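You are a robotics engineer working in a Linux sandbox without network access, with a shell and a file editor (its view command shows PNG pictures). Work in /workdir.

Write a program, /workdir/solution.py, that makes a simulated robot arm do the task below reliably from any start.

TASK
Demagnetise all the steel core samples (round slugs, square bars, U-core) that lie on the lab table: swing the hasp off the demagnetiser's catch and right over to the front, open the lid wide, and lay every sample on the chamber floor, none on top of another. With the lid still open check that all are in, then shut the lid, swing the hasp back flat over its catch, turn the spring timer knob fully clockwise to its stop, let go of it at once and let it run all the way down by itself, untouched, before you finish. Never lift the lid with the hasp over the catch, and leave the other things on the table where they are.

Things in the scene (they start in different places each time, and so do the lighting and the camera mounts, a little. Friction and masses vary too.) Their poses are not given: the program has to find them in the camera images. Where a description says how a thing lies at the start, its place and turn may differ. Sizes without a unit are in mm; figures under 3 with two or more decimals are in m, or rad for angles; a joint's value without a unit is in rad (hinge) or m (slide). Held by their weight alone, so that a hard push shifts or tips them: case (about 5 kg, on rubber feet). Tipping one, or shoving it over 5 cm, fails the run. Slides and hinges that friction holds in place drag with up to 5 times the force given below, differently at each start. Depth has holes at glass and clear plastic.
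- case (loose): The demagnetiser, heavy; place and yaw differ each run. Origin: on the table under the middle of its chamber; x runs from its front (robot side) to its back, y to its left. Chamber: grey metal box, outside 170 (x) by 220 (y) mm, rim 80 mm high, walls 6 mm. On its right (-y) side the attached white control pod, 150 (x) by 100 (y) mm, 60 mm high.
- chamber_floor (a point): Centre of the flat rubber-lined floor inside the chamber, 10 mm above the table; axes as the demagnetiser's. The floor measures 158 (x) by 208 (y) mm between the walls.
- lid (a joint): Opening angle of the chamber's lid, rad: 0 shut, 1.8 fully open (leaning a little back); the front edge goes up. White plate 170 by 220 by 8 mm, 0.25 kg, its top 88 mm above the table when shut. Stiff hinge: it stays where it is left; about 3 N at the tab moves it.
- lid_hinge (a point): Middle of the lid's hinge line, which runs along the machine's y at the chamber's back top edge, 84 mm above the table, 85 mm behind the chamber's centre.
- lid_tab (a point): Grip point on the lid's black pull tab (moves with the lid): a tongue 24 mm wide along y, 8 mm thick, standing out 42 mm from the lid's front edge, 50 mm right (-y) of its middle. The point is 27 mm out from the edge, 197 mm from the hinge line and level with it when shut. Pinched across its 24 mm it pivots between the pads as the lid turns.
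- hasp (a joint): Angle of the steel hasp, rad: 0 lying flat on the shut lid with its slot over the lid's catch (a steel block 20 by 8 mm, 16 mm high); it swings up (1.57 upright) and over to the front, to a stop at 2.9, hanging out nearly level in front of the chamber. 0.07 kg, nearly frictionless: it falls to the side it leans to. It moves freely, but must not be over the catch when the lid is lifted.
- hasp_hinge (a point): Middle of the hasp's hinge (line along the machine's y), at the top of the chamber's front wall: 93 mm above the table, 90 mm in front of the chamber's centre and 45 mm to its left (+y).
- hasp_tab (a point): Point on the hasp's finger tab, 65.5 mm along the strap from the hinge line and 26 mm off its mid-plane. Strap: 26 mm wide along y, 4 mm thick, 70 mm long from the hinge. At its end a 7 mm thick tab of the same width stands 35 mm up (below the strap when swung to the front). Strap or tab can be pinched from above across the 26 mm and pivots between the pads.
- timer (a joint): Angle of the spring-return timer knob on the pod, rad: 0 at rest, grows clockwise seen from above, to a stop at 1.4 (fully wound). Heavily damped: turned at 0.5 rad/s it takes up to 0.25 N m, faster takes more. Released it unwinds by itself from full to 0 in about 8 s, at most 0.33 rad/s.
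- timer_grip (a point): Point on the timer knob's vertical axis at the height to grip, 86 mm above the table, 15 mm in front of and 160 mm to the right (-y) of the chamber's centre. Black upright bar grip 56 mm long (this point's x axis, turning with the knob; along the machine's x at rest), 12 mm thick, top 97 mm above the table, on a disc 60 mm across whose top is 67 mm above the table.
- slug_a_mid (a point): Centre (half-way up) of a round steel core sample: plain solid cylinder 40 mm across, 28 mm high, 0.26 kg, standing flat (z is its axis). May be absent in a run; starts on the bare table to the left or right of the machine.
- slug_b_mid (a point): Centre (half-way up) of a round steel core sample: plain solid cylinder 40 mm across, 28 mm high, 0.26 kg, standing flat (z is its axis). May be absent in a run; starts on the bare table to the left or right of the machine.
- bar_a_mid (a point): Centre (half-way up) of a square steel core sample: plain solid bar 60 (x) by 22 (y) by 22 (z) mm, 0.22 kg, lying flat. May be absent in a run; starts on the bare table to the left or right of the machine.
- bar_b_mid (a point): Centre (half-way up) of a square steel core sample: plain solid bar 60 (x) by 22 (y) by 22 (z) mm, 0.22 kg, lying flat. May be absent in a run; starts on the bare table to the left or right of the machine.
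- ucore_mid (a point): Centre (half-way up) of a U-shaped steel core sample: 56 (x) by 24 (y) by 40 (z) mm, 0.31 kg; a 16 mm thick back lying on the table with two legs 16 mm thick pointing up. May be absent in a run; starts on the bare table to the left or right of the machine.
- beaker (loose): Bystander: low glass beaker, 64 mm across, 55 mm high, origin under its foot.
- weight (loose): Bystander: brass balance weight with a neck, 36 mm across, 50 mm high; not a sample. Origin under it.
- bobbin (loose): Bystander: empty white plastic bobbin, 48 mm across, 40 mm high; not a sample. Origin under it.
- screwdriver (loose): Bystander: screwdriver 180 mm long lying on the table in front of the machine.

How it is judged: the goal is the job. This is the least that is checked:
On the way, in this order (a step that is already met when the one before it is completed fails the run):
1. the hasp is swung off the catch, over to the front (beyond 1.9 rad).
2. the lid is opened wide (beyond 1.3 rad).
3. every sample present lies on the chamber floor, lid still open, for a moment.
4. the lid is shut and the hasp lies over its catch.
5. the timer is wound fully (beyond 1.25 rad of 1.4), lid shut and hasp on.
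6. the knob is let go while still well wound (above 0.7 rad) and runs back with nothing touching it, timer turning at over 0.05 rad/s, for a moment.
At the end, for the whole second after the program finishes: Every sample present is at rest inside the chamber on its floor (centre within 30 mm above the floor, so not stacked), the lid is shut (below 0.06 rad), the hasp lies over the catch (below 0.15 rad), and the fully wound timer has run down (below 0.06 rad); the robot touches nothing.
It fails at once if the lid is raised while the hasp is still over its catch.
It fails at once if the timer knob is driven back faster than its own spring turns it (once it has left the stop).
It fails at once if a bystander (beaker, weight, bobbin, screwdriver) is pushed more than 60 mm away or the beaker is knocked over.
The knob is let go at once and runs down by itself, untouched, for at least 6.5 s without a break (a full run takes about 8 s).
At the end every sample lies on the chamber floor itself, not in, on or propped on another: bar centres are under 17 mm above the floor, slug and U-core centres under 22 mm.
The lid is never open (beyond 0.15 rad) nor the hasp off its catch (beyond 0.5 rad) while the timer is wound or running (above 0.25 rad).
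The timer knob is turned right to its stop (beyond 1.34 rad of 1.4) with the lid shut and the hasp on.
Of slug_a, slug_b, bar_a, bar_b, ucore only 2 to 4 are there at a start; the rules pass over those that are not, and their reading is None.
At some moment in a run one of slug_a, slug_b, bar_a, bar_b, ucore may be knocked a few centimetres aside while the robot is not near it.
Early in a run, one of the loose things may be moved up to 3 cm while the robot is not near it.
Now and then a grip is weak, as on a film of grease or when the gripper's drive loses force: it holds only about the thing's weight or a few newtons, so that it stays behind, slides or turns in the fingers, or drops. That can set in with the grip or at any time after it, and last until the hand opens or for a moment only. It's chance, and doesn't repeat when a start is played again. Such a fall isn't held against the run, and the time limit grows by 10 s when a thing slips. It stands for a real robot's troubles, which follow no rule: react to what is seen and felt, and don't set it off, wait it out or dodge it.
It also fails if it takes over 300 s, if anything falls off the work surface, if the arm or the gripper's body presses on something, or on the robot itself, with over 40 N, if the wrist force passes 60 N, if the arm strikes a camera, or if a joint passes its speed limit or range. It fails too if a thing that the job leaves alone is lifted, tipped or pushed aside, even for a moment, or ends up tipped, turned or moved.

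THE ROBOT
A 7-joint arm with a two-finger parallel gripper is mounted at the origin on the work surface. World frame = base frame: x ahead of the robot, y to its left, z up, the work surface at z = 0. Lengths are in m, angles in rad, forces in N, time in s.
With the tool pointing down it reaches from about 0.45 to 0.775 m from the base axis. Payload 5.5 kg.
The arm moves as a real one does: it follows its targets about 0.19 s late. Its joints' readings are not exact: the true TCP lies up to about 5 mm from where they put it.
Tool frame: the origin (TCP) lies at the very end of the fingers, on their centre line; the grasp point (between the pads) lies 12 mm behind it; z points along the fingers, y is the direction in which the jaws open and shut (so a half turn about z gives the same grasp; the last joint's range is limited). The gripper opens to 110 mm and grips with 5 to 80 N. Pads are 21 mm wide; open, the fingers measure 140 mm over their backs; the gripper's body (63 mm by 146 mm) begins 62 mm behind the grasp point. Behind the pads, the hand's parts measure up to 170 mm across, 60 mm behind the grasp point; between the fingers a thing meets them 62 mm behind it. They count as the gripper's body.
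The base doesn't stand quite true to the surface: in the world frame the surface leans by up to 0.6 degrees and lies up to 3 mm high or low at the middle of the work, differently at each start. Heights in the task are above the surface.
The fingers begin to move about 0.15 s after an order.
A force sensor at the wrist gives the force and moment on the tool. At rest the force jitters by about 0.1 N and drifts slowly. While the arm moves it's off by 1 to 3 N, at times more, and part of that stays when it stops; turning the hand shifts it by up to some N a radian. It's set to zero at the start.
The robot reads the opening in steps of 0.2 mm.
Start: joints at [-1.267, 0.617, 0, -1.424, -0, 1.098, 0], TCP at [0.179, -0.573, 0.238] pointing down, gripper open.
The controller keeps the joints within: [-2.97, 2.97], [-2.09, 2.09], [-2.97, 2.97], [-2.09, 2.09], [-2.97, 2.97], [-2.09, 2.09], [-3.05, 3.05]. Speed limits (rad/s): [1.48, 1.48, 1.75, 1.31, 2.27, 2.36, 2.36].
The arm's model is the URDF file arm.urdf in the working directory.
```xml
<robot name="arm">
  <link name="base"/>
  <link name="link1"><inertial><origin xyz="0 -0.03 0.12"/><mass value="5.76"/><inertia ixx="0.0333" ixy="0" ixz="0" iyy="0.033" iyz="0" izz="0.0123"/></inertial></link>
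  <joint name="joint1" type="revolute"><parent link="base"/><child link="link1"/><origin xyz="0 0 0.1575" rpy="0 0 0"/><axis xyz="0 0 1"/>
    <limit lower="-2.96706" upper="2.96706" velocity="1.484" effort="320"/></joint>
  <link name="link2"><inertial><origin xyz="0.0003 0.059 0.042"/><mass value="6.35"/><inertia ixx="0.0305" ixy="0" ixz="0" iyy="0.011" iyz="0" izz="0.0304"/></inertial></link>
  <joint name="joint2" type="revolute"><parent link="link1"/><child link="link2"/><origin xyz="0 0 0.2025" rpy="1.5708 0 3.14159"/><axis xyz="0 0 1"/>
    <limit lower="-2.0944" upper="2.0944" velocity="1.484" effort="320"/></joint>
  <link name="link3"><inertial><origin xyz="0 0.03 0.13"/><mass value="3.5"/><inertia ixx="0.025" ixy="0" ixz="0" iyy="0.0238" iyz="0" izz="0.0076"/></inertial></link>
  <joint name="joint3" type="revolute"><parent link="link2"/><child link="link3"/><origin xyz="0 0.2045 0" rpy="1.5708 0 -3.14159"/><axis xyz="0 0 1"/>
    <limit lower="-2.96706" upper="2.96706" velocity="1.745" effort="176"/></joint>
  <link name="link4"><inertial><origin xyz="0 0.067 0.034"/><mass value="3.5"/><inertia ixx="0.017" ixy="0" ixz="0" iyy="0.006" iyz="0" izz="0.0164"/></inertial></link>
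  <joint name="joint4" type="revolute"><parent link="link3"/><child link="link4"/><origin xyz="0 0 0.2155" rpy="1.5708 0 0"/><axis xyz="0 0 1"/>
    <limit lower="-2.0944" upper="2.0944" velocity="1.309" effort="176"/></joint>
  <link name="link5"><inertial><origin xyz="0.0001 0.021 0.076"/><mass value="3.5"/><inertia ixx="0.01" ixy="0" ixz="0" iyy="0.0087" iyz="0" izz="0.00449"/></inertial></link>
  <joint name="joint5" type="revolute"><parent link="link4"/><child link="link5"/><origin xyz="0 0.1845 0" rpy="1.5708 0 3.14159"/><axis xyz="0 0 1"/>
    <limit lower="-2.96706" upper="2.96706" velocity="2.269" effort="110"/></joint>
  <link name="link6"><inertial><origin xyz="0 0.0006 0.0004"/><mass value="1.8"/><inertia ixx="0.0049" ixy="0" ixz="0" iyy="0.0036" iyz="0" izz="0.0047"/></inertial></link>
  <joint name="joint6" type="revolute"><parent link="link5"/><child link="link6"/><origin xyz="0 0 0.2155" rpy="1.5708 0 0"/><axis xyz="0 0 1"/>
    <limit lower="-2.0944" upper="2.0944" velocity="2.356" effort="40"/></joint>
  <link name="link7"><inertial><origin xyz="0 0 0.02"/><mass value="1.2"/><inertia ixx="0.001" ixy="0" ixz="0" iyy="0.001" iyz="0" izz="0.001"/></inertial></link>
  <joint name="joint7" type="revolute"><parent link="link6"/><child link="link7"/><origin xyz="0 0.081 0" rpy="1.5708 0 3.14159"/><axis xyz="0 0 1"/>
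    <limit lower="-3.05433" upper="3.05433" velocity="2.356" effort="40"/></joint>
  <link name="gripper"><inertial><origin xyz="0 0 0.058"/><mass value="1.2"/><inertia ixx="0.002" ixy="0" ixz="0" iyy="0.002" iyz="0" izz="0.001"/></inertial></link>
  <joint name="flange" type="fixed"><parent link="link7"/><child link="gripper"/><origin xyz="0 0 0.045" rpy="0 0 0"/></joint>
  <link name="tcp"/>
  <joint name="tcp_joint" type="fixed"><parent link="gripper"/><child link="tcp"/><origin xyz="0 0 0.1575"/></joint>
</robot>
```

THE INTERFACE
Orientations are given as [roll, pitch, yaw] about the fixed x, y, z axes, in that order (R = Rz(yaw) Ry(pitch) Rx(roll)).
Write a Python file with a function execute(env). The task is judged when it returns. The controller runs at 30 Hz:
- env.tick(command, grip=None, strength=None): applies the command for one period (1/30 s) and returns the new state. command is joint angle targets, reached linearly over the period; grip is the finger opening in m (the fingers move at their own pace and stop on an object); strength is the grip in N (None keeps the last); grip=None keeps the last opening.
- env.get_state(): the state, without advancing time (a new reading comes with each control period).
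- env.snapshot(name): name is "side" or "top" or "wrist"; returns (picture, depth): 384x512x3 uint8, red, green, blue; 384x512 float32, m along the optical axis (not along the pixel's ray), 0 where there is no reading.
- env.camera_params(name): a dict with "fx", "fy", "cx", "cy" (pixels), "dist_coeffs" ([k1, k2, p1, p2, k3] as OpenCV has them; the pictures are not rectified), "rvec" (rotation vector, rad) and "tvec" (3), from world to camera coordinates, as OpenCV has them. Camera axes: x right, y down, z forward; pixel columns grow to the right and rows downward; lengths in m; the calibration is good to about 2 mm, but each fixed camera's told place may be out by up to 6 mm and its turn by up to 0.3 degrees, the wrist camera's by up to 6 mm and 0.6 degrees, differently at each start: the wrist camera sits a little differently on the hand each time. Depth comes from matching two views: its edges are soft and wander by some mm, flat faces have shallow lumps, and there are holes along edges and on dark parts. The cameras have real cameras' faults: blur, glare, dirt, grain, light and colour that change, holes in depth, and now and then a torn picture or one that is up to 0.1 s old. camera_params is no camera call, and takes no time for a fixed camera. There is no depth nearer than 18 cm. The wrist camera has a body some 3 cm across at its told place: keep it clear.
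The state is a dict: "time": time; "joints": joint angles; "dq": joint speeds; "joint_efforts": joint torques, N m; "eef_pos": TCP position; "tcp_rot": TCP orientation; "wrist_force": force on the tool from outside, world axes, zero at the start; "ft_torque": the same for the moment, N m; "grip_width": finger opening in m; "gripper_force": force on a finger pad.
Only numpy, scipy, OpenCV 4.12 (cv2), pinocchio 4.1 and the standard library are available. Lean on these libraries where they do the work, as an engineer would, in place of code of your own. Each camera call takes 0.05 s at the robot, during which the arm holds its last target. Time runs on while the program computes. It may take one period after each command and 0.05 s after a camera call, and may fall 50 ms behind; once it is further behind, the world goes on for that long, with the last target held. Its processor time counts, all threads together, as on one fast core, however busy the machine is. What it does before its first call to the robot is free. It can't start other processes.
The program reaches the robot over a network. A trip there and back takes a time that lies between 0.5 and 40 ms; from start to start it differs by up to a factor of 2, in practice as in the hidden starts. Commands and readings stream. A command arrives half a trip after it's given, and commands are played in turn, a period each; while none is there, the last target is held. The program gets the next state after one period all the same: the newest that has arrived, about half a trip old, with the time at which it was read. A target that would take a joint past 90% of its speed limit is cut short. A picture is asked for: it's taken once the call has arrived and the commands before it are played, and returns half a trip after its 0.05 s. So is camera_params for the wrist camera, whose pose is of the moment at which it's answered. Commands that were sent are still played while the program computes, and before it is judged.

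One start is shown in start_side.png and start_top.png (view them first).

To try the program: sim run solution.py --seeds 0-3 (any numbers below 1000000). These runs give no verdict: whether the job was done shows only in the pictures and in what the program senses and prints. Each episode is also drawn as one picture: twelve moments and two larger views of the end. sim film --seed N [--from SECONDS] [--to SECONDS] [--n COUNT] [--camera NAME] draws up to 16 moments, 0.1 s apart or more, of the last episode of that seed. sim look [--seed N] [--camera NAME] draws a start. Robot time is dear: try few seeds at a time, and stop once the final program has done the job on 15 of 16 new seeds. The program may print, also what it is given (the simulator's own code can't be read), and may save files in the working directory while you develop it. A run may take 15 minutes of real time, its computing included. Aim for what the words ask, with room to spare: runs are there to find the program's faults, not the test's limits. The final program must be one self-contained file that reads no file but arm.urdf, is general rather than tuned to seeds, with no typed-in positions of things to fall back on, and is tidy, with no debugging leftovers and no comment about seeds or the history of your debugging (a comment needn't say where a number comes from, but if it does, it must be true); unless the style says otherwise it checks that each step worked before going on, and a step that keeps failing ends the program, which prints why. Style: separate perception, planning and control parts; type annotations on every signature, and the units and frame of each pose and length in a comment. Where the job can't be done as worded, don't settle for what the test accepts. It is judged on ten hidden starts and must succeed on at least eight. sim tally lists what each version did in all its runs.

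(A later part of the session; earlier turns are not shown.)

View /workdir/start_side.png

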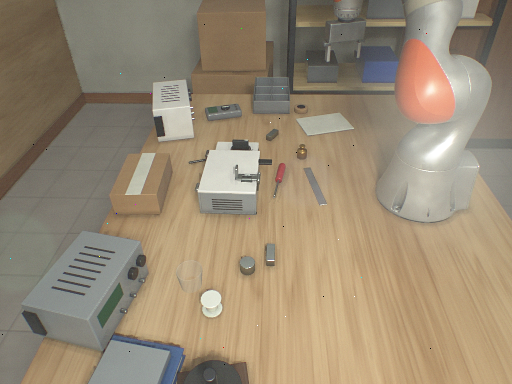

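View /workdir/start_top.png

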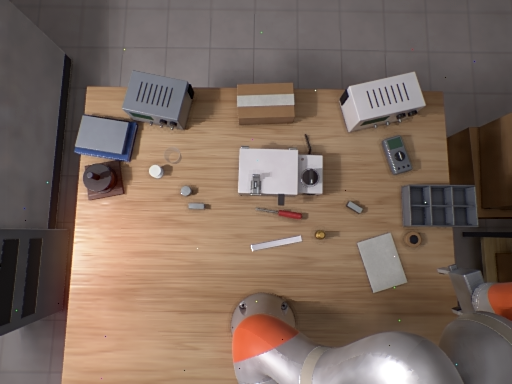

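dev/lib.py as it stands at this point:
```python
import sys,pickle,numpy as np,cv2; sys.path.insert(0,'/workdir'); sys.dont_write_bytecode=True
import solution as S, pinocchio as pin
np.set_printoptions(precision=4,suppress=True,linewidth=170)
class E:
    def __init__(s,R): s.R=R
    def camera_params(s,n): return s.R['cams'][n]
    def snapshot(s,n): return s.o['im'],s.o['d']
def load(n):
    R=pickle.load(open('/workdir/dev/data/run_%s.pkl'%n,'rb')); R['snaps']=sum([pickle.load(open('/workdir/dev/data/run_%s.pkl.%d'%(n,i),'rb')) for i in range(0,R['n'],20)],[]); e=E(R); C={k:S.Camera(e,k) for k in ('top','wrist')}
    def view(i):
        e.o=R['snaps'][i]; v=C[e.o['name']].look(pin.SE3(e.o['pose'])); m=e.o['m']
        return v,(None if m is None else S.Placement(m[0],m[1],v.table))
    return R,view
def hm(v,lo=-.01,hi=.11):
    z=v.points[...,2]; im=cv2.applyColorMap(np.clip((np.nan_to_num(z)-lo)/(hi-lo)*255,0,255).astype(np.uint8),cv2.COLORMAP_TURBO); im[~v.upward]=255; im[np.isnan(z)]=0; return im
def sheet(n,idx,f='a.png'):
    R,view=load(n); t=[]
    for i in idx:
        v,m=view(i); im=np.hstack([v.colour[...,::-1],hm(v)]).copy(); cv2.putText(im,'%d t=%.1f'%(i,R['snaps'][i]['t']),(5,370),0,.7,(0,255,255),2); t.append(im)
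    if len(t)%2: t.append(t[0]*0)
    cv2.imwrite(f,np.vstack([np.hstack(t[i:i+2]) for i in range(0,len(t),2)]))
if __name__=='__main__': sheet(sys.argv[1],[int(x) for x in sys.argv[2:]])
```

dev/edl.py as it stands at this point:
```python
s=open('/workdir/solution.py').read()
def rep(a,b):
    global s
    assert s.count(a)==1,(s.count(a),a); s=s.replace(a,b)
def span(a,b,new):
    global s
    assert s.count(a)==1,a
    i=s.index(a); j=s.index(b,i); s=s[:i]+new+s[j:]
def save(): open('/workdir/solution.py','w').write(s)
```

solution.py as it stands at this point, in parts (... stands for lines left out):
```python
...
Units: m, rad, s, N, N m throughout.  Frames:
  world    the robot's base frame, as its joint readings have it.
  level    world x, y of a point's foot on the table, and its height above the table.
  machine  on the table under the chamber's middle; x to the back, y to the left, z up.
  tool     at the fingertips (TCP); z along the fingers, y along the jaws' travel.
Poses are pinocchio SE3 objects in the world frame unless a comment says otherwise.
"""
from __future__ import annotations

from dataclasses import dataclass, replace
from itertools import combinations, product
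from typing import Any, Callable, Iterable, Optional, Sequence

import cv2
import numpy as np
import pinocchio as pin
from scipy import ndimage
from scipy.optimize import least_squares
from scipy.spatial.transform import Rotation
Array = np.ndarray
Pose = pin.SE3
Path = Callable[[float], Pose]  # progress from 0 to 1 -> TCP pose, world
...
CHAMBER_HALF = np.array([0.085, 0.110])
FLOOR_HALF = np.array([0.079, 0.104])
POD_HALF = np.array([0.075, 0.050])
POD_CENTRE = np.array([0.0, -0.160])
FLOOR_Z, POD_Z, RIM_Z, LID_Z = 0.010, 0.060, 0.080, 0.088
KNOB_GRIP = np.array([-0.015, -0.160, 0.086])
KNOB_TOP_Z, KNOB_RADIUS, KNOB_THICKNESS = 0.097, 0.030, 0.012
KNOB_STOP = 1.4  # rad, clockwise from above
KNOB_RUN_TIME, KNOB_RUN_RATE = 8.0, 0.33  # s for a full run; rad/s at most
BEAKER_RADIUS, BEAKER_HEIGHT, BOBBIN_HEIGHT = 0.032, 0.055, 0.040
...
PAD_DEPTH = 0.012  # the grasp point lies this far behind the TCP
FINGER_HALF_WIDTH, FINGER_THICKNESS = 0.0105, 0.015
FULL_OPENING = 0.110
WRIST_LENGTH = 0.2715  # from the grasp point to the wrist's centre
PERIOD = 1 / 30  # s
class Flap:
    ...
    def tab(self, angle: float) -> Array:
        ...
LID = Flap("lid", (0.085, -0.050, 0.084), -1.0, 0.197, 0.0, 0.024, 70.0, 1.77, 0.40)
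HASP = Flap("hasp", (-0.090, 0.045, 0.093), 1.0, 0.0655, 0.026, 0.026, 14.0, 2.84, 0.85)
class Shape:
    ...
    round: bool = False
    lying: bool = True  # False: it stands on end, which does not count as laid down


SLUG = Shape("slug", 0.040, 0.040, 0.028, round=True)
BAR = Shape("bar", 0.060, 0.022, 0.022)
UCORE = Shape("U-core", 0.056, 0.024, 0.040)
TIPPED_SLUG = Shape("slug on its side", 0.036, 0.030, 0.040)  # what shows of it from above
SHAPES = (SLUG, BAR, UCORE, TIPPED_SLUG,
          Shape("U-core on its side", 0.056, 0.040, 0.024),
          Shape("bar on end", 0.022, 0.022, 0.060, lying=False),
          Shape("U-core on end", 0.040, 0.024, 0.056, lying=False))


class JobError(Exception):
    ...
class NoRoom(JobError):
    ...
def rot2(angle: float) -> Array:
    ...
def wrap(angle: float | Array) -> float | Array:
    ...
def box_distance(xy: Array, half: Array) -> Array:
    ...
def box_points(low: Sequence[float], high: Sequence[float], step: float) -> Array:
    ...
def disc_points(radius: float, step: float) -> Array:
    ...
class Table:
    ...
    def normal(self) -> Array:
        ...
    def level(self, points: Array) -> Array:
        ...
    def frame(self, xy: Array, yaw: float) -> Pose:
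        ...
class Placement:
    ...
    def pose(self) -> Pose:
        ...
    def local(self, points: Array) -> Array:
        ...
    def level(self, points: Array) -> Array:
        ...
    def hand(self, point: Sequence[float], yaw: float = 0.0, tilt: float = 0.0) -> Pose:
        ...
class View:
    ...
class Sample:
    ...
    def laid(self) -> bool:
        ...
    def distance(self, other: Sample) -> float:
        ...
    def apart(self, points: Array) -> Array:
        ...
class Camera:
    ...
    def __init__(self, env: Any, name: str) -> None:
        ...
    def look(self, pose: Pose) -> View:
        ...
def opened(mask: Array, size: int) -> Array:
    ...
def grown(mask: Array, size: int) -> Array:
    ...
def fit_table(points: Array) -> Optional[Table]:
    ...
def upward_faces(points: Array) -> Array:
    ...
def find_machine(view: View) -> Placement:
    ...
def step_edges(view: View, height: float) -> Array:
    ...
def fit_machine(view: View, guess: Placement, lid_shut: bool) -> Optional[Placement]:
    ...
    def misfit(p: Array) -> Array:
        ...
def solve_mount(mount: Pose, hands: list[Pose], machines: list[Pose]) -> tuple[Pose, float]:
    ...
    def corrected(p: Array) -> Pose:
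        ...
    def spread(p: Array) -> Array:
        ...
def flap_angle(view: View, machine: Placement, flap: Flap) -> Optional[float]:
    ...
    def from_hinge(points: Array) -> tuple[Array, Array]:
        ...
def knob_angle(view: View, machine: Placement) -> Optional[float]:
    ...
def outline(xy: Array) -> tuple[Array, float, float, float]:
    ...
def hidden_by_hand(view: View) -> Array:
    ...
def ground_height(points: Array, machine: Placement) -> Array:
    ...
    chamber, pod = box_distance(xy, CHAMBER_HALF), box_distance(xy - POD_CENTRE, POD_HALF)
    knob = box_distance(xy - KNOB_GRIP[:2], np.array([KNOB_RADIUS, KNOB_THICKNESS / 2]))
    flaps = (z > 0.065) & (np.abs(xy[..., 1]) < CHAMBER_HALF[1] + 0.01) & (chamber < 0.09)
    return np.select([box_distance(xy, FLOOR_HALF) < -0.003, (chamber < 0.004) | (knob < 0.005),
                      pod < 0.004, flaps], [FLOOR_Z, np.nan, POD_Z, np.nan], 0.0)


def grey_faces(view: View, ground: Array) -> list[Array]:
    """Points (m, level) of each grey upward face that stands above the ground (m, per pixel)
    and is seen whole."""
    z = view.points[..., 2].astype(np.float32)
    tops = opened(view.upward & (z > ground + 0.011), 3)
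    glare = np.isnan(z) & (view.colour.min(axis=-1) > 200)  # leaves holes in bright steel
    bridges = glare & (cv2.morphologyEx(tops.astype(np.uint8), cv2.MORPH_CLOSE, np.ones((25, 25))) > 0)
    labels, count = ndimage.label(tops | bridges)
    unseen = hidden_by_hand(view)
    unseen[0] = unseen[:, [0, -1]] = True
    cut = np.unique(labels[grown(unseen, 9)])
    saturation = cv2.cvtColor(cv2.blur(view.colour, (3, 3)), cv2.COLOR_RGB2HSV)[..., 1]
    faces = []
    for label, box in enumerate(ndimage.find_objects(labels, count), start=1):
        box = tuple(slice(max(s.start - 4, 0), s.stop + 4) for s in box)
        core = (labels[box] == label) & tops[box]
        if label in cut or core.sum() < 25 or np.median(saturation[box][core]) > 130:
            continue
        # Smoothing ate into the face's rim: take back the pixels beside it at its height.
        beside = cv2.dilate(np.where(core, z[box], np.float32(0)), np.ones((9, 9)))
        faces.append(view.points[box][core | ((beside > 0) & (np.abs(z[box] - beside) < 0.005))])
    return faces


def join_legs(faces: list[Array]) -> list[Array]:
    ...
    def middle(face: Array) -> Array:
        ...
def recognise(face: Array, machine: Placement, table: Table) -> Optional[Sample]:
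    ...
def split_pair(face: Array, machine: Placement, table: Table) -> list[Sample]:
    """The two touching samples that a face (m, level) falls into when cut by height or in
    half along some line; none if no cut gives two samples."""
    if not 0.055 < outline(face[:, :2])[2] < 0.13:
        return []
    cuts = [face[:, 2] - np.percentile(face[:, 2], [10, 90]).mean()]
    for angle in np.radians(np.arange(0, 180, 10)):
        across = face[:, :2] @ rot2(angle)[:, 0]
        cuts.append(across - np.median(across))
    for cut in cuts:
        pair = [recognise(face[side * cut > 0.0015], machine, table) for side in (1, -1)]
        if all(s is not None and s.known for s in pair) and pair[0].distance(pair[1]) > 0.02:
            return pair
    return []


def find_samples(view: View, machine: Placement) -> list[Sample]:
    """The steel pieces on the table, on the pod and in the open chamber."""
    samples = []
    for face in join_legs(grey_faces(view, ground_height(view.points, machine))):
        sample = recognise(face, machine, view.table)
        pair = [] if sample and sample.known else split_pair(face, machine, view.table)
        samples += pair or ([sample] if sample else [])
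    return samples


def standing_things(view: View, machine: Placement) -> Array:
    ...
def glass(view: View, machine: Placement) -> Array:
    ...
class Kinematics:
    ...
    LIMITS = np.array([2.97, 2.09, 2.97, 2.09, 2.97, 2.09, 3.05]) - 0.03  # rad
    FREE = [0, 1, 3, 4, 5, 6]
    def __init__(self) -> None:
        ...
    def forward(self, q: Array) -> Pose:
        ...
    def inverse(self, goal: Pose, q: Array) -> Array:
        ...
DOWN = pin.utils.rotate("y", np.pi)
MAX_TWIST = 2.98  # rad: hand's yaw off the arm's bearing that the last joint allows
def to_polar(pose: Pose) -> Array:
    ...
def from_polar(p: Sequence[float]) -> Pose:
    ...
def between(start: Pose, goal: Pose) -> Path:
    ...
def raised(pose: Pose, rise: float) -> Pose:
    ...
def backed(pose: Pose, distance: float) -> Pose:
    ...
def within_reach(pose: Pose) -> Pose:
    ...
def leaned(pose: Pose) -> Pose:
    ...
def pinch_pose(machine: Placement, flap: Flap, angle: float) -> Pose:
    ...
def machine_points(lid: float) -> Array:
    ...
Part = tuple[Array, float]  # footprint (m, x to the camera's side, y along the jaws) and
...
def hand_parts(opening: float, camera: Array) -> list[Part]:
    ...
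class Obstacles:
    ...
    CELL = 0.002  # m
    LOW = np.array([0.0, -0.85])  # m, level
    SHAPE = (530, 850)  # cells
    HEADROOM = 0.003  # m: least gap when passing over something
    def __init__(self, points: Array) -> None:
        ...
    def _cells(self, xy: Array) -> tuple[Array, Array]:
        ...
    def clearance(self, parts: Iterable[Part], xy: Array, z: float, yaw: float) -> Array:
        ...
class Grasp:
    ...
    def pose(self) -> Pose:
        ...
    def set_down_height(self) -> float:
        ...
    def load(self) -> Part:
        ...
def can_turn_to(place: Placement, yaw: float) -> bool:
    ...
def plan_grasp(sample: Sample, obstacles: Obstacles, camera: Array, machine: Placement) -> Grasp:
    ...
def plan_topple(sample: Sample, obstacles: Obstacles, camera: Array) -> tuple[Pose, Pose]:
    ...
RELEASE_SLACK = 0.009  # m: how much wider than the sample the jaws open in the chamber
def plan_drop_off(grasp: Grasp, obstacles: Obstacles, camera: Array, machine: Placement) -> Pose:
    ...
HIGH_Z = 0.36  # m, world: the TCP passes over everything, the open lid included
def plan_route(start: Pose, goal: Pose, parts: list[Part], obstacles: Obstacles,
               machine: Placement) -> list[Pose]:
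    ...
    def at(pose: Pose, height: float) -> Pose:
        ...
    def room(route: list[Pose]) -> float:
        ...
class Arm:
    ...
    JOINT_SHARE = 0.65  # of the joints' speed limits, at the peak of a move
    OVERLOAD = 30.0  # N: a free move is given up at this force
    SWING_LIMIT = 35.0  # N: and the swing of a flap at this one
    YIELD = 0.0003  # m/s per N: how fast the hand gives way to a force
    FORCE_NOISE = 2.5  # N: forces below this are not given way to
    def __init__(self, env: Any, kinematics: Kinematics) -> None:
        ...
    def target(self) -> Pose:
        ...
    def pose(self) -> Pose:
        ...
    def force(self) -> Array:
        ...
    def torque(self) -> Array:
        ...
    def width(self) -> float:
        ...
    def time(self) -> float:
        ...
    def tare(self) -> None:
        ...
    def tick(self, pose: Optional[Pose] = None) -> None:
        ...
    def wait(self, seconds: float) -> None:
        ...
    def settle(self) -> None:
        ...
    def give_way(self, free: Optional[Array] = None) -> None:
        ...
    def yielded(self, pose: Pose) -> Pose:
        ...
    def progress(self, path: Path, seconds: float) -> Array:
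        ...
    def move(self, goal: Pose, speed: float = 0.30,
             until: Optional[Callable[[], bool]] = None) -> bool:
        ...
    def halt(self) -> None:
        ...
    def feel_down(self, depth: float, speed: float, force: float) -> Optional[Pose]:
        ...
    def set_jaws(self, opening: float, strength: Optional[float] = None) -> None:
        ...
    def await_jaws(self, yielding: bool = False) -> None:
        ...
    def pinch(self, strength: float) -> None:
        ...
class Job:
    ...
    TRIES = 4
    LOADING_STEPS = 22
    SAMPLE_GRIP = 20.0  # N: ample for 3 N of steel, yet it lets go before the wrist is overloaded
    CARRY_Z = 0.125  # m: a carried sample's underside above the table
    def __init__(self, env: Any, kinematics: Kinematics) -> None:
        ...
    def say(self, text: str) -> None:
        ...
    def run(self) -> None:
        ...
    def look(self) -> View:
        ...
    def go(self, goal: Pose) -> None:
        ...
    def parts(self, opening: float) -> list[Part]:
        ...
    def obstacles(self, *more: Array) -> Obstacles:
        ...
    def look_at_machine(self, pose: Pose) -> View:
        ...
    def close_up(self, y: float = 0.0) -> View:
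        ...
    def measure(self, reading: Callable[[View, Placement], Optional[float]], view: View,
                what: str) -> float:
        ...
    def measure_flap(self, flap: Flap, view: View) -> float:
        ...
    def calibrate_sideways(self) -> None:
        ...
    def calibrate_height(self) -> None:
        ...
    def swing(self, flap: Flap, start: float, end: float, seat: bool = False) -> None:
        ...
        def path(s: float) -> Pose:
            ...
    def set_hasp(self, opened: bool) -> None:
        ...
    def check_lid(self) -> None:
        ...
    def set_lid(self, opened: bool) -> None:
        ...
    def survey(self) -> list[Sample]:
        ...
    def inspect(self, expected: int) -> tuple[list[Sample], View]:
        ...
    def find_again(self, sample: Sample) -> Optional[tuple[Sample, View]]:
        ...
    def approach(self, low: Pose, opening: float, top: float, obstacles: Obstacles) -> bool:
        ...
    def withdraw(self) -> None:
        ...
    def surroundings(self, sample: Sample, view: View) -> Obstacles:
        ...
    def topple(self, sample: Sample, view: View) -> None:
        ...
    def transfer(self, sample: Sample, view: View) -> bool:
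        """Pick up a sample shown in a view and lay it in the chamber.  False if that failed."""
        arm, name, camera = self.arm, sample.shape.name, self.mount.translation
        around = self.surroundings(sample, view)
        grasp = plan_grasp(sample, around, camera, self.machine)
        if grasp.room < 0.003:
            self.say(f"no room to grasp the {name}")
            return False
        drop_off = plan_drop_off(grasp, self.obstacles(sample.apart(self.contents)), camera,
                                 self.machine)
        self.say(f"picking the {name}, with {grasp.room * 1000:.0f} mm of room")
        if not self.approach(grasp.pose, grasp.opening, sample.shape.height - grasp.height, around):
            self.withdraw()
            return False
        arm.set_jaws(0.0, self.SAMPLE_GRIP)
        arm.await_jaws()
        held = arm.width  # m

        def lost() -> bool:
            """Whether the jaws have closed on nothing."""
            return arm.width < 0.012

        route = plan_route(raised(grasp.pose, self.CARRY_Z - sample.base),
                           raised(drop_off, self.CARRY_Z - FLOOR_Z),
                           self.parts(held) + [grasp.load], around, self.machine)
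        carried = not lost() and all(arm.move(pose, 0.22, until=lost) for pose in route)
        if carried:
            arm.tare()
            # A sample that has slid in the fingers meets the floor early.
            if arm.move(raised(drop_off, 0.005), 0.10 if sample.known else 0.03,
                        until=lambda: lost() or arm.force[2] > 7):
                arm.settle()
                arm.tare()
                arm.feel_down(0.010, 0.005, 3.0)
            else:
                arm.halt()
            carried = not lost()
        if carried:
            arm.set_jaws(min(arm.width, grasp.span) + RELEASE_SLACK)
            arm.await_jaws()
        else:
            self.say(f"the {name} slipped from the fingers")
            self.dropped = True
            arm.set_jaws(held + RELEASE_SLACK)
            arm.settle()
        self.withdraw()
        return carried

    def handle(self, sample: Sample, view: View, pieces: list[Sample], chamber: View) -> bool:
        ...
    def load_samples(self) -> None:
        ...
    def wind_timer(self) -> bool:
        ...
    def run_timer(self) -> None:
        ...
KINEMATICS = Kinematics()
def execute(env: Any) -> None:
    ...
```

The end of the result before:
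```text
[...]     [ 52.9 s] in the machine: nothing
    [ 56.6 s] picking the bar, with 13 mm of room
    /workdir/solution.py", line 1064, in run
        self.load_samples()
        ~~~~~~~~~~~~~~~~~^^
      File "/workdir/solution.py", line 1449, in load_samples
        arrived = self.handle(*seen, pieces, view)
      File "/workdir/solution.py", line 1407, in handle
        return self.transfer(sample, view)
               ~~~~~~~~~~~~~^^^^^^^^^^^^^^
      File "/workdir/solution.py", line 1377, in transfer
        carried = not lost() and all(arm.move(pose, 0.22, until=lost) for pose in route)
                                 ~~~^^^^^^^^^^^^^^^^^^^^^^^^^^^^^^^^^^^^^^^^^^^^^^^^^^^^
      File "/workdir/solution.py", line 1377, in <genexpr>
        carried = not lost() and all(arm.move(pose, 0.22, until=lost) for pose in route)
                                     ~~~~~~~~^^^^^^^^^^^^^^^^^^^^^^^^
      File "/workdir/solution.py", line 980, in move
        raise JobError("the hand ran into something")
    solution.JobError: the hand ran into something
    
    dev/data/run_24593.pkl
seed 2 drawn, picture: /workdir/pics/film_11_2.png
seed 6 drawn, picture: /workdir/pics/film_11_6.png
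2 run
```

```bash
cd /workdir; cat > dev/a6.py <<'EOF'
from lib import *
import inspect,collections,glob
src=inspect.getsource(S.grey_faces).replace(" or np.median(saturation[box][core]) > 130","").replace("faces.append(view.points[box][core | ((beside > 0) & (np.abs(z[box] - beside) < 0.005))])","faces.append((view.points[box][core | ((beside > 0) & (np.abs(z[box] - beside) < 0.005))],cv2.blur(view.colour,(3,3))[box][core]))")
ns=dict(vars(S)); exec('from __future__ import annotations\n'+src,ns)
rows=[]
for f in glob.glob('dev/data/run_*.pkl'):
  n=f.split('_')[1][:-4]; R,view=load(n)
  for i,o in enumerate(R['snaps']):
    if o['lid']<1.6: continue
    v,m=view(i); tb=np.median(v.colour[abs(v.points[...,2])<.003],axis=0)
    g=S.ground_height(v.points,m)
    for fc,c in ns['grey_faces'](v,g):
        mid,yaw,l,w=S.outline(fc[:,:2])
        if np.linalg.norm(mid)>.82 or l>.14: continue
        c=c.astype(float)+3; warm=np.log(c[:,0]/c[:,2]); tw=np.log((tb[0]+3)/(tb[2]+3))
        hull=cv2.contourArea(cv2.convexHull((fc[:,:2]*1e3).astype(np.float32)))/(l*w*1e6)
        b=float(S.ground_height(np.r_[mid,0],m))
        rows.append((n,i,*mid,l*1e3,w*1e3,(np.median(fc[:,2])-b)*1e3,np.ptp(np.percentile(fc[:,2],[25,75]))*1e3,hull,np.median(warm),np.percentile(warm,75),tw,np.median(c[:,1]),b,o['pose'][2,3]))
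pickle.dump(rows,open('dev/rows.pkl','wb'))
G=collections.defaultdict(list)
for r in rows:
    l,w,h=r[4:7]
    k='tape' if np.hypot(r[2]-.333,r[3]+.583)<.04 else 'bar' if abs(h-22)<1.5 and 50<l<70 and r[9]<1 else 'slug' if abs(h-28)<1.5 and w>30 else 'bobbin' if abs(h-40)<1.5 and w>33 else 'leg' if abs(h-40)<1.5 and l<34 else 'valley' if abs(h-16)<1.5 and l<34 and r[9]<1 else 'other'
    if k=='other': print(r[0],r[1],np.round(r[2:],2).tolist())
    else: G[k].append(r[4:13])
np.set_printoptions(precision=2)
print('l w h iqr hull warm warm75 tablewarm grey')
for k,a in G.items(): a=np.array(a); print(k,len(a),'\n',np.percentile(np.c_[a,a[:,5]-a[:,7]],[0,50,100],axis=0))
EOF
python3 dev/a6.py 2>&1 | tail -150
```

```text
52026 37 [0.39, -0.23, 18.48, 18.4, 49.44, 1.45, 0.82, 1.15, 1.19, 0.53, 81.0, 0.0, 0.51]
52026 38 [0.35, -0.17, 98.36, 22.51, 23.89, 2.37, 0.86, 3.04, 3.19, 0.69, 3.0, 0.0, 0.51]
52026 38 [0.4, -0.22, 30.72, 21.59, 32.13, 2.91, 0.83, 2.06, 2.53, 0.69, 43.0, 0.0, 0.51]
52026 38 [0.39, -0.22, 17.74, 17.64, 49.26, 1.18, 0.8, 1.96, 2.04, 0.69, 44.0, 0.0, 0.51]
54775 8 [0.46, -0.64, 20.55, 15.48, 50.38, 1.75, 0.9, -0.06, -0.04, 0.71, 45.0, 0.0, 0.49]
54775 9 [0.35, -0.22, 33.1, 17.06, 31.9, 2.29, 0.77, 2.18, 2.56, 0.73, 41.0, 0.0, 0.49]
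54775 9 [0.34, -0.21, 19.07, 17.45, 49.56, 0.68, 0.84, 1.37, 1.42, 0.73, 75.0, 0.0, 0.49]
54775 10 [0.4, -0.14, 88.68, 21.42, 24.02, 2.4, 0.9, 2.36, 2.91, 0.74, 9.0, 0.0, 0.49]
54775 10 [0.35, -0.21, 32.46, 16.32, 32.1, 2.51, 0.82, 1.72, 2.18, 0.74, 56.0, 0.0, 0.49]
54775 10 [0.34, -0.21, 19.97, 18.59, 49.86, 1.3, 0.79, 1.52, 1.61, 0.74, 62.0, 0.0, 0.49]
54775 11 [0.39, -0.06, 26.83, 7.94, 13.01, 2.11, 0.8, 0.36, 0.44, 0.65, 81.0, 0.0, 0.49]
54775 11 [0.4, -0.14, 87.02, 22.98, 23.71, 2.51, 0.9, 1.65, 1.88, 0.65, 27.0, 0.0, 0.49]
54775 14 [0.56, 0.58, 47.31, 19.08, 12.18, 1.07, 0.73, 0.0, 0.0, 0.71, 3.0, 0.0, 0.49]
54775 18 [0.68, -0.18, 25.06, 7.34, 19.19, 5.63, 0.87, 1.1, 1.2, 0.59, 4.0, 0.0, 0.4]
54775 20 [0.39, -0.04, 19.66, 6.14, 13.42, 2.82, 0.86, 0.32, 0.34, 0.58, 105.0, 0.0, 0.4]
54775 22 [0.67, -0.18, 18.81, 8.61, 20.85, 4.97, 0.76, 0.69, 0.98, 0.59, 3.0, 0.0, 0.4]
54775 23 [0.39, -0.09, 15.15, 10.7, 15.32, 2.11, 0.64, 2.34, 2.37, 0.73, 3.0, 0.0, 0.32]
54775 24 [0.68, -0.18, 23.87, 9.27, 20.35, 4.58, 0.77, 0.86, 1.05, 0.59, 4.0, 0.0, 0.4]
54775 25 [0.46, -0.64, 25.14, 21.4, 50.37, 1.79, 0.77, -0.05, -0.04, 0.69, 50.0, 0.0, 0.49]
54775 26 [0.35, -0.22, 29.95, 17.04, 31.08, 2.39, 0.8, 1.98, 2.61, 0.69, 47.0, 0.0, 0.49]
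54775 26 [0.34, -0.22, 21.19, 15.27, 49.95, 0.7, 0.85, 1.33, 1.39, 0.69, 78.0, 0.0, 0.49]
54775 27 [0.4, -0.14, 88.43, 21.24, 23.89, 2.44, 0.92, 2.33, 2.92, 0.73, 10.0, 0.0, 0.49]
54775 27 [0.35, -0.21, 31.75, 16.93, 31.65, 2.96, 0.81, 1.72, 2.11, 0.73, 58.5, 0.0, 0.49]
54775 27 [0.34, -0.21, 19.05, 15.9, 49.71, 1.29, 0.83, 1.47, 1.54, 0.73, 66.0, 0.0, 0.49]
54775 28 [0.4, -0.14, 86.66, 24.39, 23.55, 2.78, 0.86, 1.7, 1.94, 0.65, 25.0, 0.0, 0.49]
54775 30 [0.52, 0.02, 48.48, 23.81, 36.32, 21.54, 0.91, -0.02, 0.0, 0.69, 53.0, 0.01, 0.49]
54775 33 [0.4, -0.14, 84.78, 22.07, 23.76, 2.64, 0.94, 1.58, 1.82, 0.62, 31.0, 0.0, 0.5]
54775 33 [0.68, -0.19, 25.33, 10.53, 13.96, 4.77, 0.77, 1.23, 1.47, 0.62, 8.0, 0.0, 0.5]
54775 34 [0.4, -0.14, 85.32, 24.58, 23.75, 2.68, 0.86, 2.62, 3.11, 0.75, 7.0, 0.0, 0.5]
54775 34 [0.68, -0.19, 30.64, 8.67, 14.42, 5.69, 0.82, 0.85, 1.04, 0.75, 3.0, 0.0, 0.5]
24593 12 [0.39, -0.1, 88.71, 21.68, 24.04, 2.84, 0.86, 1.45, 1.5, 0.7, 41.0, 0.0, 0.5]
24593 12 [0.52, -0.29, 46.31, 24.31, 38.01, 20.9, 0.93, 0.13, 0.17, 0.7, 137.0, 0.0, 0.5]
24593 13 [0.38, -0.05, 30.86, 9.65, 14.1, 5.4, 0.72, 0.49, 0.56, 0.73, 90.5, 0.0, 0.5]
24593 13 [0.39, -0.1, 90.93, 21.55, 24.17, 2.45, 0.87, 1.5, 1.63, 0.73, 36.0, 0.0, 0.5]
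24593 13 [0.36, -0.23, 31.98, 18.18, 31.54, 2.58, 0.75, 1.19, 1.26, 0.73, 94.5, 0.0, 0.5]
24593 13 [0.35, -0.22, 20.86, 18.3, 49.77, 1.18, 0.8, 1.16, 1.22, 0.73, 111.0, 0.0, 0.5]
24593 14 [0.36, -0.23, 31.66, 17.55, 31.84, 2.57, 0.78, 1.23, 1.26, 0.72, 87.5, 0.0, 0.5]
24593 14 [0.35, -0.23, 19.47, 18.35, 50.09, 1.24, 0.78, 1.17, 1.2, 0.72, 111.0, 0.0, 0.5]
24593 14 [0.49, -0.64, 26.96, 10.12, 49.56, 2.06, 0.78, 0.11, 0.11, 0.72, 74.0, 0.0, 0.5]
24593 15 [0.46, -0.64, 20.97, 17.41, 50.07, 2.15, 0.86, 0.11, 0.12, 0.74, 68.0, 0.0, 0.5]
24593 16 [0.63, -0.12, 19.32, 8.16, 18.1, 4.59, 0.77, 0.63, 0.66, 0.61, 27.0, 0.0, 0.4]
24593 17 [0.43, -0.64, 57.95, 5.66, 51.5, 0.88, 0.92, 0.12, 0.13, 0.72, 81.0, 0.0, 0.33]
24593 17 [0.39, -0.64, 13.14, 5.16, 51.98, 0.66, 0.83, 0.06, 0.07, 0.72, 76.0, 0.0, 0.33]
24593 17 [0.49, -0.56, 36.31, 5.23, 60.05, 1.35, 0.85, 0.28, 0.34, 0.72, 77.0, 0.0, 0.33]
24593 17 [0.38, -0.59, 49.52, 6.48, 59.86, 0.87, 0.82, 0.15, 0.18, 0.72, 76.0, 0.0, 0.33]
24593 17 [0.44, -0.56, 62.38, 6.16, 59.83, 1.3, 0.85, 0.24, 0.3, 0.72, 77.0, 0.0, 0.33]
24593 17 [0.4, -0.56, 30.57, 5.8, 59.97, 1.21, 0.76, 0.23, 0.26, 0.72, 87.0, 0.0, 0.33]
37558 9 [0.31, -0.23, 88.33, 22.58, 23.85, 2.92, 0.91, 1.21, 1.29, 0.64, 82.0, 0.0, 0.5]
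37558 9 [0.37, -0.29, 21.49, 17.23, 49.45, 1.59, 0.81, 0.79, 0.82, 0.64, 223.0, 0.0, 0.5]
37558 10 [0.32, -0.23, 88.34, 23.95, 23.83, 3.07, 0.93, 1.13, 1.22, 0.56, 93.0, 0.0, 0.5]
37558 10 [0.38, -0.29, 34.61, 20.55, 32.09, 2.78, 0.78, 0.84, 0.9, 0.56, 212.0, 0.0, 0.5]
37558 10 [0.37, -0.29, 19.03, 18.1, 50.12, 1.27, 0.77, 0.72, 0.73, 0.56, 236.5, 0.0, 0.5]
37558 11 [0.38, -0.28, 30.74, 21.71, 31.56, 2.81, 0.81, 0.72, 0.77, 0.34, 237.0, 0.0, 0.5]
37558 11 [0.38, -0.29, 20.5, 16.78, 49.98, 1.58, 0.76, 0.74, 0.77, 0.34, 227.0, 0.0, 0.5]
37558 15 [0.49, 0.25, 34.58, 30.91, 16.01, 1.62, 0.67, 0.14, 0.18, 0.66, 118.0, 0.0, 0.5]
37558 15 [0.49, 0.23, 42.26, 15.84, 39.02, 2.17, 0.73, 0.16, 0.23, 0.66, 146.0, 0.0, 0.5]
37558 15 [0.51, 0.26, 43.3, 16.26, 39.02, 2.35, 0.76, 0.15, 0.25, 0.66, 164.0, 0.0, 0.5]
37558 16 [0.38, -0.29, 35.37, 28.28, 31.34, 2.09, 0.83, 0.66, 0.82, 0.2, 245.0, 0.0, 0.4]
37558 16 [0.37, -0.29, 22.07, 20.37, 49.68, 1.4, 0.79, 0.65, 0.68, 0.2, 249.0, 0.0, 0.4]
37558 17 [0.46, -0.6, 21.53, 6.86, 50.95, 2.0, 0.78, 0.06, 0.06, 0.66, 154.0, 0.0, 0.33]
37558 17 [0.46, -0.59, 23.3, 8.22, 51.26, 1.8, 0.79, 0.06, 0.06, 0.66, 156.0, 0.0, 0.33]
37558 17 [0.47, -0.55, 17.41, 5.99, 59.31, 1.68, 0.77, 0.12, 0.12, 0.66, 187.0, 0.0, 0.33]
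37558 17 [0.59, -0.28, 16.89, 7.41, 24.09, 4.51, 0.71, 0.47, 0.58, 0.66, 38.0, 0.0, 0.33]
37558 18 [0.51, -0.55, 22.83, 6.53, 59.12, 2.04, 0.81, 0.09, 0.12, 0.67, 196.5, 0.0, 0.33]
37558 18 [0.46, -0.55, 35.89, 7.72, 59.1, 1.92, 0.85, 0.11, 0.13, 0.67, 179.0, 0.0, 0.33]
37558 18 [0.6, -0.29, 36.43, 9.93, 16.61, 9.14, 0.8, 0.69, 0.75, 0.67, 30.0, 0.0, 0.33]
37558 18 [0.39, -0.55, 22.79, 12.22, 59.03, 1.83, 0.7, 0.12, 0.16, 0.67, 150.0, 0.0, 0.33]
37558 18 [0.38, -0.29, 33.42, 26.82, 31.41, 2.5, 0.84, 0.97, 1.12, 0.67, 186.0, 0.0, 0.33]
37558 19 [0.49, -0.55, 17.78, 6.58, 59.44, 1.46, 0.78, 0.11, 0.12, 0.65, 167.0, 0.0, 0.33]
37558 19 [0.39, -0.64, 15.41, 6.74, 59.11, 1.52, 0.76, 0.12, 0.17, 0.65, 128.0, 0.0, 0.33]
37558 19 [0.46, -0.57, 17.74, 6.14, 51.66, 0.66, 0.84, 0.07, 0.08, 0.65, 105.0, 0.0, 0.33]
37558 19 [0.47, -0.56, 14.61, 6.67, 59.5, 1.38, 0.69, 0.12, 0.13, 0.65, 158.0, 0.0, 0.33]
37558 19 [0.39, -0.62, 15.98, 6.44, 59.33, 1.87, 0.78, 0.13, 0.17, 0.65, 137.0, 0.0, 0.33]
37558 19 [0.44, -0.55, 14.05, 5.85, 59.37, 1.34, 0.73, 0.11, 0.11, 0.65, 180.5, 0.0, 0.33]
37558 19 [0.39, -0.57, 13.31, 7.05, 59.04, 1.84, 0.72, 0.1, 0.12, 0.65, 146.5, 0.0, 0.33]
37558 19 [0.39, -0.56, 16.59, 10.2, 59.0, 1.48, 0.72, 0.13, 0.15, 0.65, 138.5, 0.0, 0.33]
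37558 19 [0.37, -0.3, 36.06, 23.59, 31.76, 2.33, 0.8, 1.08, 1.16, 0.65, 152.0, 0.0, 0.33]
37558 20 [0.38, -0.29, 34.82, 24.41, 31.64, 2.5, 0.82, 0.65, 0.8, 0.18, 248.0, 0.0, 0.4]
37558 20 [0.37, -0.3, 43.39, 20.57, 49.6, 1.31, 0.66, 0.62, 0.65, 0.18, 250.5, 0.0, 0.4]
37558 22 [0.6, -0.28, 35.83, 10.12, 18.25, 8.04, 0.75, 0.23, 0.26, 0.19, 100.0, 0.0, 0.4]
37558 22 [0.38, -0.28, 34.53, 24.17, 31.57, 2.31, 0.84, 0.66, 0.78, 0.19, 248.0, 0.0, 0.4]
37558 22 [0.37, -0.3, 48.06, 21.38, 49.59, 1.5, 0.58, 0.64, 0.67, 0.19, 250.0, 0.0, 0.4]
37558 24 [0.38, -0.29, 36.75, 27.26, 31.47, 2.4, 0.78, 0.63, 0.78, 0.17, 250.0, 0.0, 0.4]
37558 24 [0.37, -0.29, 22.11, 20.03, 49.66, 1.08, 0.82, 0.62, 0.64, 0.17, 253.0, 0.0, 0.4]
37558 26 [0.38, -0.29, 34.18, 27.39, 31.4, 2.49, 0.83, 0.65, 0.8, 0.16, 250.5, 0.0, 0.4]
37558 26 [0.37, -0.29, 21.19, 20.51, 49.52, 1.52, 0.83, 0.6, 0.63, 0.16, 255.0, 0.0, 0.4]
37558 28 [0.55, 0.59, 28.02, 13.3, 17.11, 1.11, 0.75, 1.1, 1.2, 0.59, 3.0, 0.0, 0.33]
37558 28 [0.56, 0.58, 21.86, 15.01, 12.27, 1.24, 0.78, 2.12, 2.2, 0.59, 7.0, 0.0, 0.33]
37558 28 [0.52, 0.59, 61.64, 58.73, 12.15, 0.63, 0.67, 0.7, 1.61, 0.59, 66.0, 0.0, 0.33]
37558 32 [0.56, -0.05, 43.97, 29.92, 16.95, 2.63, 0.67, 0.09, 0.11, 0.66, 63.0, 0.01, 0.5]
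37558 32 [0.55, -0.05, 35.58, 19.04, 39.47, 2.17, 0.74, 0.07, 0.09, 0.66, 144.0, 0.01, 0.5]
37558 32 [0.59, -0.07, 43.5, 17.08, 39.19, 2.24, 0.65, 0.08, 0.09, 0.66, 138.0, 0.01, 0.5]
37558 34 [0.48, -0.14, 37.27, 29.9, 27.89, 1.09, 0.82, 0.0, 0.0, 0.37, 258.0, 0.01, 0.5]
37558 34 [0.38, -0.28, 29.79, 21.48, 31.43, 3.35, 0.72, 0.73, 0.77, 0.37, 235.0, 0.0, 0.5]
37558 34 [0.36, -0.3, 49.78, 19.42, 50.08, 1.65, 0.57, 0.78, 0.81, 0.37, 218.0, 0.0, 0.5]
37558 35 [0.36, -0.15, 21.65, 6.31, 13.34, 2.09, 0.9, 0.29, 0.31, 0.56, 186.0, 0.0, 0.5]
37558 35 [0.31, -0.23, 88.48, 24.34, 23.94, 2.41, 0.92, 1.13, 1.22, 0.56, 93.0, 0.0, 0.5]
37558 35 [0.38, -0.29, 31.65, 17.8, 31.63, 3.02, 0.76, 0.85, 0.91, 0.56, 209.0, 0.0, 0.5]
37558 35 [0.37, -0.29, 19.0, 18.58, 49.83, 1.36, 0.83, 0.72, 0.74, 0.56, 235.0, 0.0, 0.5]
37558 36 [0.34, -0.18, 20.02, 17.91, 14.32, 2.18, 0.62, 0.35, 0.42, 0.64, 159.0, 0.0, 0.5]
37558 36 [0.31, -0.23, 88.95, 23.4, 23.94, 2.72, 0.89, 1.22, 1.29, 0.64, 81.0, 0.0, 0.5]
37558 36 [0.38, -0.3, 26.97, 14.43, 31.69, 2.1, 0.78, 0.98, 1.03, 0.64, 164.0, 0.0, 0.5]
37558 36 [0.37, -0.29, 21.05, 16.02, 49.38, 1.37, 0.78, 0.79, 0.82, 0.64, 223.0, 0.0, 0.5]
37558 37 [0.46, -0.64, 16.17, 16.06, 50.24, 1.76, 0.95, 0.06, 0.07, 0.63, 136.0, 0.0, 0.5]
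37558 38 [0.38, -0.28, 29.05, 18.19, 31.92, 2.39, 0.75, 0.86, 0.9, 0.43, 206.5, 0.0, 0.51]
37558 38 [0.37, -0.29, 19.07, 18.91, 49.99, 1.17, 0.81, 0.77, 0.79, 0.43, 224.0, 0.0, 0.51]
37558 39 [0.38, -0.28, 28.45, 17.65, 31.31, 2.6, 0.77, 1.01, 1.04, 0.69, 155.0, 0.0, 0.51]
37558 39 [0.38, -0.29, 18.86, 17.89, 49.54, 1.97, 0.82, 0.98, 1.01, 0.69, 168.5, 0.0, 0.51]
14428 10 [0.32, -0.27, 19.19, 19.16, 49.61, 1.11, 0.77, 0.63, 0.65, 0.47, 198.0, 0.0, 0.49]
14428 10 [0.33, -0.28, 32.01, 21.32, 31.84, 2.75, 0.79, 0.65, 0.69, 0.47, 118.5, 0.0, 0.49]
14428 10 [0.46, -0.64, 19.1, 18.27, 50.07, 2.26, 0.91, -0.15, -0.14, 0.47, 117.0, 0.0, 0.49]
14428 11 [0.33, -0.27, 31.12, 17.04, 31.21, 2.95, 0.81, 1.14, 1.25, 0.48, 84.0, 0.0, 0.49]
14428 11 [0.33, -0.27, 19.91, 18.55, 49.87, 0.99, 0.81, 0.82, 0.85, 0.48, 147.0, 0.0, 0.49]
14428 12 [0.4, -0.17, 87.6, 22.58, 23.76, 2.46, 0.86, 1.1, 1.18, 0.48, 58.0, 0.0, 0.49]
14428 12 [0.33, -0.26, 30.96, 24.15, 30.87, 2.38, 0.86, 1.06, 1.37, 0.48, 97.0, 0.0, 0.49]
14428 12 [0.33, -0.27, 18.1, 16.22, 49.49, 1.32, 0.8, 0.95, 0.98, 0.48, 112.0, 0.0, 0.49]
14428 13 [0.4, -0.17, 87.68, 22.31, 23.73, 2.53, 0.93, 1.09, 1.16, 0.43, 68.0, 0.0, 0.49]
14428 18 [0.4, -0.07, 26.97, 6.68, 13.88, 1.59, 0.9, 0.14, 0.17, 0.25, 221.0, 0.0, 0.4]
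14428 19 [0.42, -0.64, 55.22, 6.1, 51.17, 1.3, 0.93, -0.14, -0.13, 0.47, 110.0, 0.0, 0.32]
14428 19 [0.38, -0.59, 83.29, 8.85, 59.65, 1.05, 0.8, -0.06, 0.01, 0.47, 91.0, 0.0, 0.32]
14428 19 [0.51, -0.55, 22.39, 4.39, 59.6, 1.72, 0.79, 0.02, 0.09, 0.47, 128.0, 0.0, 0.32]
14428 19 [0.49, -0.56, 24.49, 4.42, 59.6, 1.62, 0.78, 0.04, 0.1, 0.47, 128.0, 0.0, 0.32]
14428 19 [0.47, -0.56, 23.17, 4.59, 59.35, 1.51, 0.78, 0.02, 0.09, 0.47, 127.0, 0.0, 0.32]
14428 19 [0.45, -0.56, 35.12, 4.63, 59.46, 1.65, 0.83, 0.02, 0.08, 0.47, 129.0, 0.0, 0.32]
14428 19 [0.41, -0.56, 36.4, 4.8, 59.51, 1.46, 0.8, 0.05, 0.1, 0.47, 125.0, 0.0, 0.32]
l w h iqr hull warm warm75 tablewarm grey
tape 11 
 [[ 56.83  55.31  19.87   0.71   0.79   0.44   0.58   0.47  31.    -0.27]
 [ 58.14  56.82  20.23   1.04   0.8    0.58   0.69   0.65  80.    -0.02]
 [ 62.    61.4   20.36   1.34   0.82   0.82   0.94   0.74 164.     0.11]]
slug 67 
 [[ 36.29  30.6   27.38   0.51   0.75  -0.25  -0.23   0.16  39.    -0.92]
 [ 39.16  37.37  27.98   0.89   0.8   -0.02   0.     0.59  99.    -0.64]
 [ 49.67  42.12  28.23   1.53   0.84   0.15   0.22   0.76 258.    -0.16]]
bar 40 
 [[ 55.57  19.03  21.01   0.57   0.71  -0.37  -0.32   0.16  24.    -1.  ]
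 [ 59.97  23.26  21.87   1.06   0.93  -0.01   0.05   0.62 107.5   -0.61]
 [ 67.01  56.48  22.3    3.57   0.97   0.25   0.37   0.76 221.    -0.1 ]]
leg 60 
 [[ 16.84  10.21  38.72   0.53   0.77  -0.31  -0.29   0.16  23.    -0.94]
 [ 24.44  16.78  39.8    1.15   0.88  -0.01   0.01   0.63 115.5   -0.63]
 [ 28.6   21.96  40.27   2.02   0.96   0.12   0.2    0.75 258.    -0.16]]
valley 35 
 [[ 13.47   7.34  14.88   0.62   0.73  -0.56  -0.49   0.16   3.    -1.19]
 [ 25.87  22.69  16.08   1.11   0.88   0.     0.02   0.63  46.    -0.63]
 [ 33.92  28.34  17.4    9.58   0.98   0.47   0.57   0.75 156.    -0.09]]
bobbin 15 
 [[ 45.86  37.5   39.62   0.48   0.79  -0.05  -0.04   0.51 120.    -0.78]
 [ 46.91  45.3   40.06   0.79   0.8    0.     0.     0.71 142.    -0.69]
 [ 47.66  46.47  40.21   1.     0.84   0.11   0.12   0.78 258.    -0.56]]
```

```bash
cd /workdir; cat > dev/ed6.py <<'EOF'
from edl import *
rep('''    saturation = cv2.cvtColor(cv2.blur(view.colour, (3, 3)), cv2.COLOR_RGB2HSV)[..., 1]
''','''    colour = cv2.blur(view.colour, (3, 3)).astype(np.float32) + 3
    warmth = np.log(colour[..., 0] / colour[..., 2])  # about 0 for steel, more for wood and brass
    too_warm = max(0.28, 0.55 * np.median(warmth[np.abs(z) < 0.003]))
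''')
rep("np.median(saturation[box][core]) > 130","np.median(warmth[box][core]) > too_warm")
rep('''    for cut in cuts:
        pair = [recognise(face[side * cut > 0.0015], machine, table) for side in (1, -1)]
        if all(s is not None and s.known for s in pair) and pair[0].distance(pair[1]) > 0.02:
            return pair
    return []
''','''
    def whole(half: Array) -> Optional[Sample]:
        """The sample that a half (m, level) is; a square one has to fill its box."""
        sample = recognise(half, machine, table)
        if sample is None or not sample.known:
            return None
        hull = cv2.convexHull((half[:, :2] * 1000).astype(np.float32))
        filled = cv2.contourArea(hull) / 1e6 / np.prod(outline(half[:, :2])[2:])
        return sample if sample.shape.round or filled > 0.88 else None

    for cut in cuts:
        pair = [whole(face[side * cut > 0.0015]) for side in (1, -1)]
        if all(pair) and pair[0].distance(pair[1]) > 0.02:
            return pair
    return []
''')
rep('''        held = arm.width  # m
''','''        held = arm.width  # m
        if sample.known and abs(held - grasp.span) > 0.007:
            self.say(f"the jaws hold {held * 1000:.0f} mm, which is not the {name}")
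            arm.set_jaws(grasp.opening)
            arm.await_jaws()
            self.withdraw()
            return False
''')
rep('Shape("slug on its side", 0.036, 0.030, 0.040)','Shape("slug on its side", 0.037, 0.029, 0.040)')
save()
EOF
python3 dev/ed6.py; cat > dev/a7.py <<'EOF'
from lib import *
import glob
for n in sys.argv[1:] or [f.split('_')[1][:-4] for f in glob.glob('dev/data/run_*.pkl')]:
  R,view=load(n); C=[]
  for i,o in enumerate(R['snaps']):
    if o['lid']<1.6: continue
    v,m=view(i)
    for s in S.find_samples(v,m):
        if np.linalg.norm(s.place.xy)>.83: continue
        for c in C:
            if c[0]==s.shape.name and np.linalg.norm(c[1]-s.place.xy)<.015: c[2].append(i); break
        else: C.append((s.shape.name,s.place.xy,[i],s.base,'' if s.known else np.round([s.shape.length,s.shape.width,s.shape.height],3)))
    g=S.glass(v,m)
    if len(g): C.append(('glass',g[:,:2].mean(0),[i],0,'')) if not any(c[0]=='glass' and np.linalg.norm(c[1]-g[:,:2].mean(0))<.015 and not c[2].append(i) for c in C) else 0
  print(n)
  for c in C: print('  ',c[0],c[1].round(3),*c[2:])
EOF
python3 dev/a7.py
```

```text
52026
   slug [ 0.41  -0.303] [9, 10, 19, 20, 22] 0.0 
   bar [ 0.48  -0.418] [9] 0.0 
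   piece lying askew [ 0.41  -0.303] [11] 0.0 [0.049 0.038 0.028]
   U-core [0.358 0.277] [13, 14, 15, 24] 0.0 
   slug [0.601 0.339] [13, 14, 17] 0.0 
   glass [0.711 0.378] [13, 26, 27, 28, 31] 0 
   glass [0.831 0.481] [14] 0 
   slug [ 0.519 -0.098] [18, 21, 23, 25, 32, 33, 34, 37] 0.01 
   bar [ 0.44  -0.362] [19, 20] 0.0 
   bar [ 0.514 -0.008] [21, 23, 25, 32, 33, 37] 0.01 
   slug [ 0.597 -0.085] [23, 25, 32, 33, 37] 0.01 
   U-core [0.58  0.002] [25, 32, 33, 37] 0.01 
   piece lying askew [ 0.516 -0.008] [31] 0.01 [0.061 0.029 0.023]
   piece lying askew [0.563 0.001] [31] 0.01 [0.029 0.014 0.04 ]
54775
   piece lying askew [ 0.462 -0.641] [8, 25] 0.0 [0.021 0.015 0.051]
   slug [ 0.6   -0.348] [10, 17] 0.0 
   piece lying askew [0.47  0.342] [13] 0.0 [0.024 0.017 0.04 ]
   slug [0.413 0.213] [13, 14, 23] 0.0 
   glass [0.578 0.267] [13, 19, 21, 30] 0 
   U-core [0.449 0.339] [14, 15, 19] 0.0 
   bar [0.415 0.361] [14, 19, 21] 0.0 
   glass [0.832 0.477] [14, 31] 0 
   piece lying askew [0.41  0.213] [15] 0.0 [0.05  0.037 0.028]
   slug [ 0.535 -0.064] [18, 20, 22, 24, 28, 29, 30, 33] 0.01 
   U-core [0.523 0.011] [20, 22, 24, 28, 29, 33] 0.01 
   bar [ 0.607 -0.069] [22, 24, 28, 29, 33] 0.01 
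   slug [0.606 0.019] [24, 28, 29, 30, 33] 0.01 
   piece lying askew [ 0.53  -0.638] [26] 0.0 [0.027 0.016 0.05 ]
   piece lying askew [0.524 0.018] [30] 0.01 [0.048 0.024 0.039]
   piece lying askew [ 0.522 -0.008] [30] 0.01 [0.025 0.018 0.04 ]
24593
   piece lying askew [0.435 0.205] [8, 16] 0.0 [0.064 0.03  0.022]
   slug [0.547 0.333] [8, 9, 10] 0.0 
   bar [0.434 0.209] [9, 10] 0.0 
   glass [0.736 0.288] [10] 0 
   piece lying askew [ 0.418 -0.268] [12] 0.0 [0.058 0.029 0.022]
   piece lying askew [ 0.518 -0.292] [12] 0.0 [0.046 0.024 0.04 ]
   piece lying askew [ 0.508 -0.316] [12] 0.0 [0.024 0.022 0.039]
   U-core [ 0.516 -0.298] [13, 14] 0.0 
   bar [ 0.421 -0.267] [13, 14] 0.0 
   piece lying askew [ 0.463 -0.641] [15] 0.0 [0.021 0.017 0.051]
37558
   slug [ 0.548 -0.447] [9] 0.0 
   bar [0.555 0.318] [13, 14, 15, 21] 0.0 
   piece lying askew [0.506 0.266] [13, 15, 21] 0.0 [0.026 0.017 0.04 ]
   piece lying askew [0.481 0.237] [13, 15] 0.0 [0.025 0.016 0.04 ]
   glass [0.717 0.423] [13, 14, 27, 31, 32] 0 
   U-core [0.494 0.253] [14, 23, 25] 0.0 
   slug [0.422 0.391] [14, 15, 23] 0.0 
   slug [ 0.481 -0.436] [17, 19] 0.0 
   piece lying askew [ 0.483 -0.432] [18] 0.0 [0.04  0.031 0.028]
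   slug [ 0.483 -0.136] [20, 22, 24, 26, 33, 35, 38] 0.01 
   bar [ 0.504 -0.048] [22, 24, 26, 33, 34, 38] 0.01 
   slug [ 0.553 -0.148] [24, 26, 33, 34, 35, 38] 0.01 
   U-core [ 0.569 -0.06 ] [26, 33, 34, 38] 0.01 
   U-core on its side [ 0.505 -0.048] [32] 0.01 
   piece lying askew [ 0.565 -0.052] [32, 32] 0.01 [0.044 0.03  0.019]
   piece lying askew [ 0.588 -0.073] [32] 0.01 [0.043 0.017 0.04 ]
   piece lying askew [ 0.482 -0.14 ] [34] 0.01 [0.037 0.03  0.028]
14428
   bar [ 0.516 -0.376] [11, 12, 13] 0.0 
   slug [0.477 0.309] [15, 16, 17] 0.0 
   glass [0.703 0.381] [15, 16] 0
```

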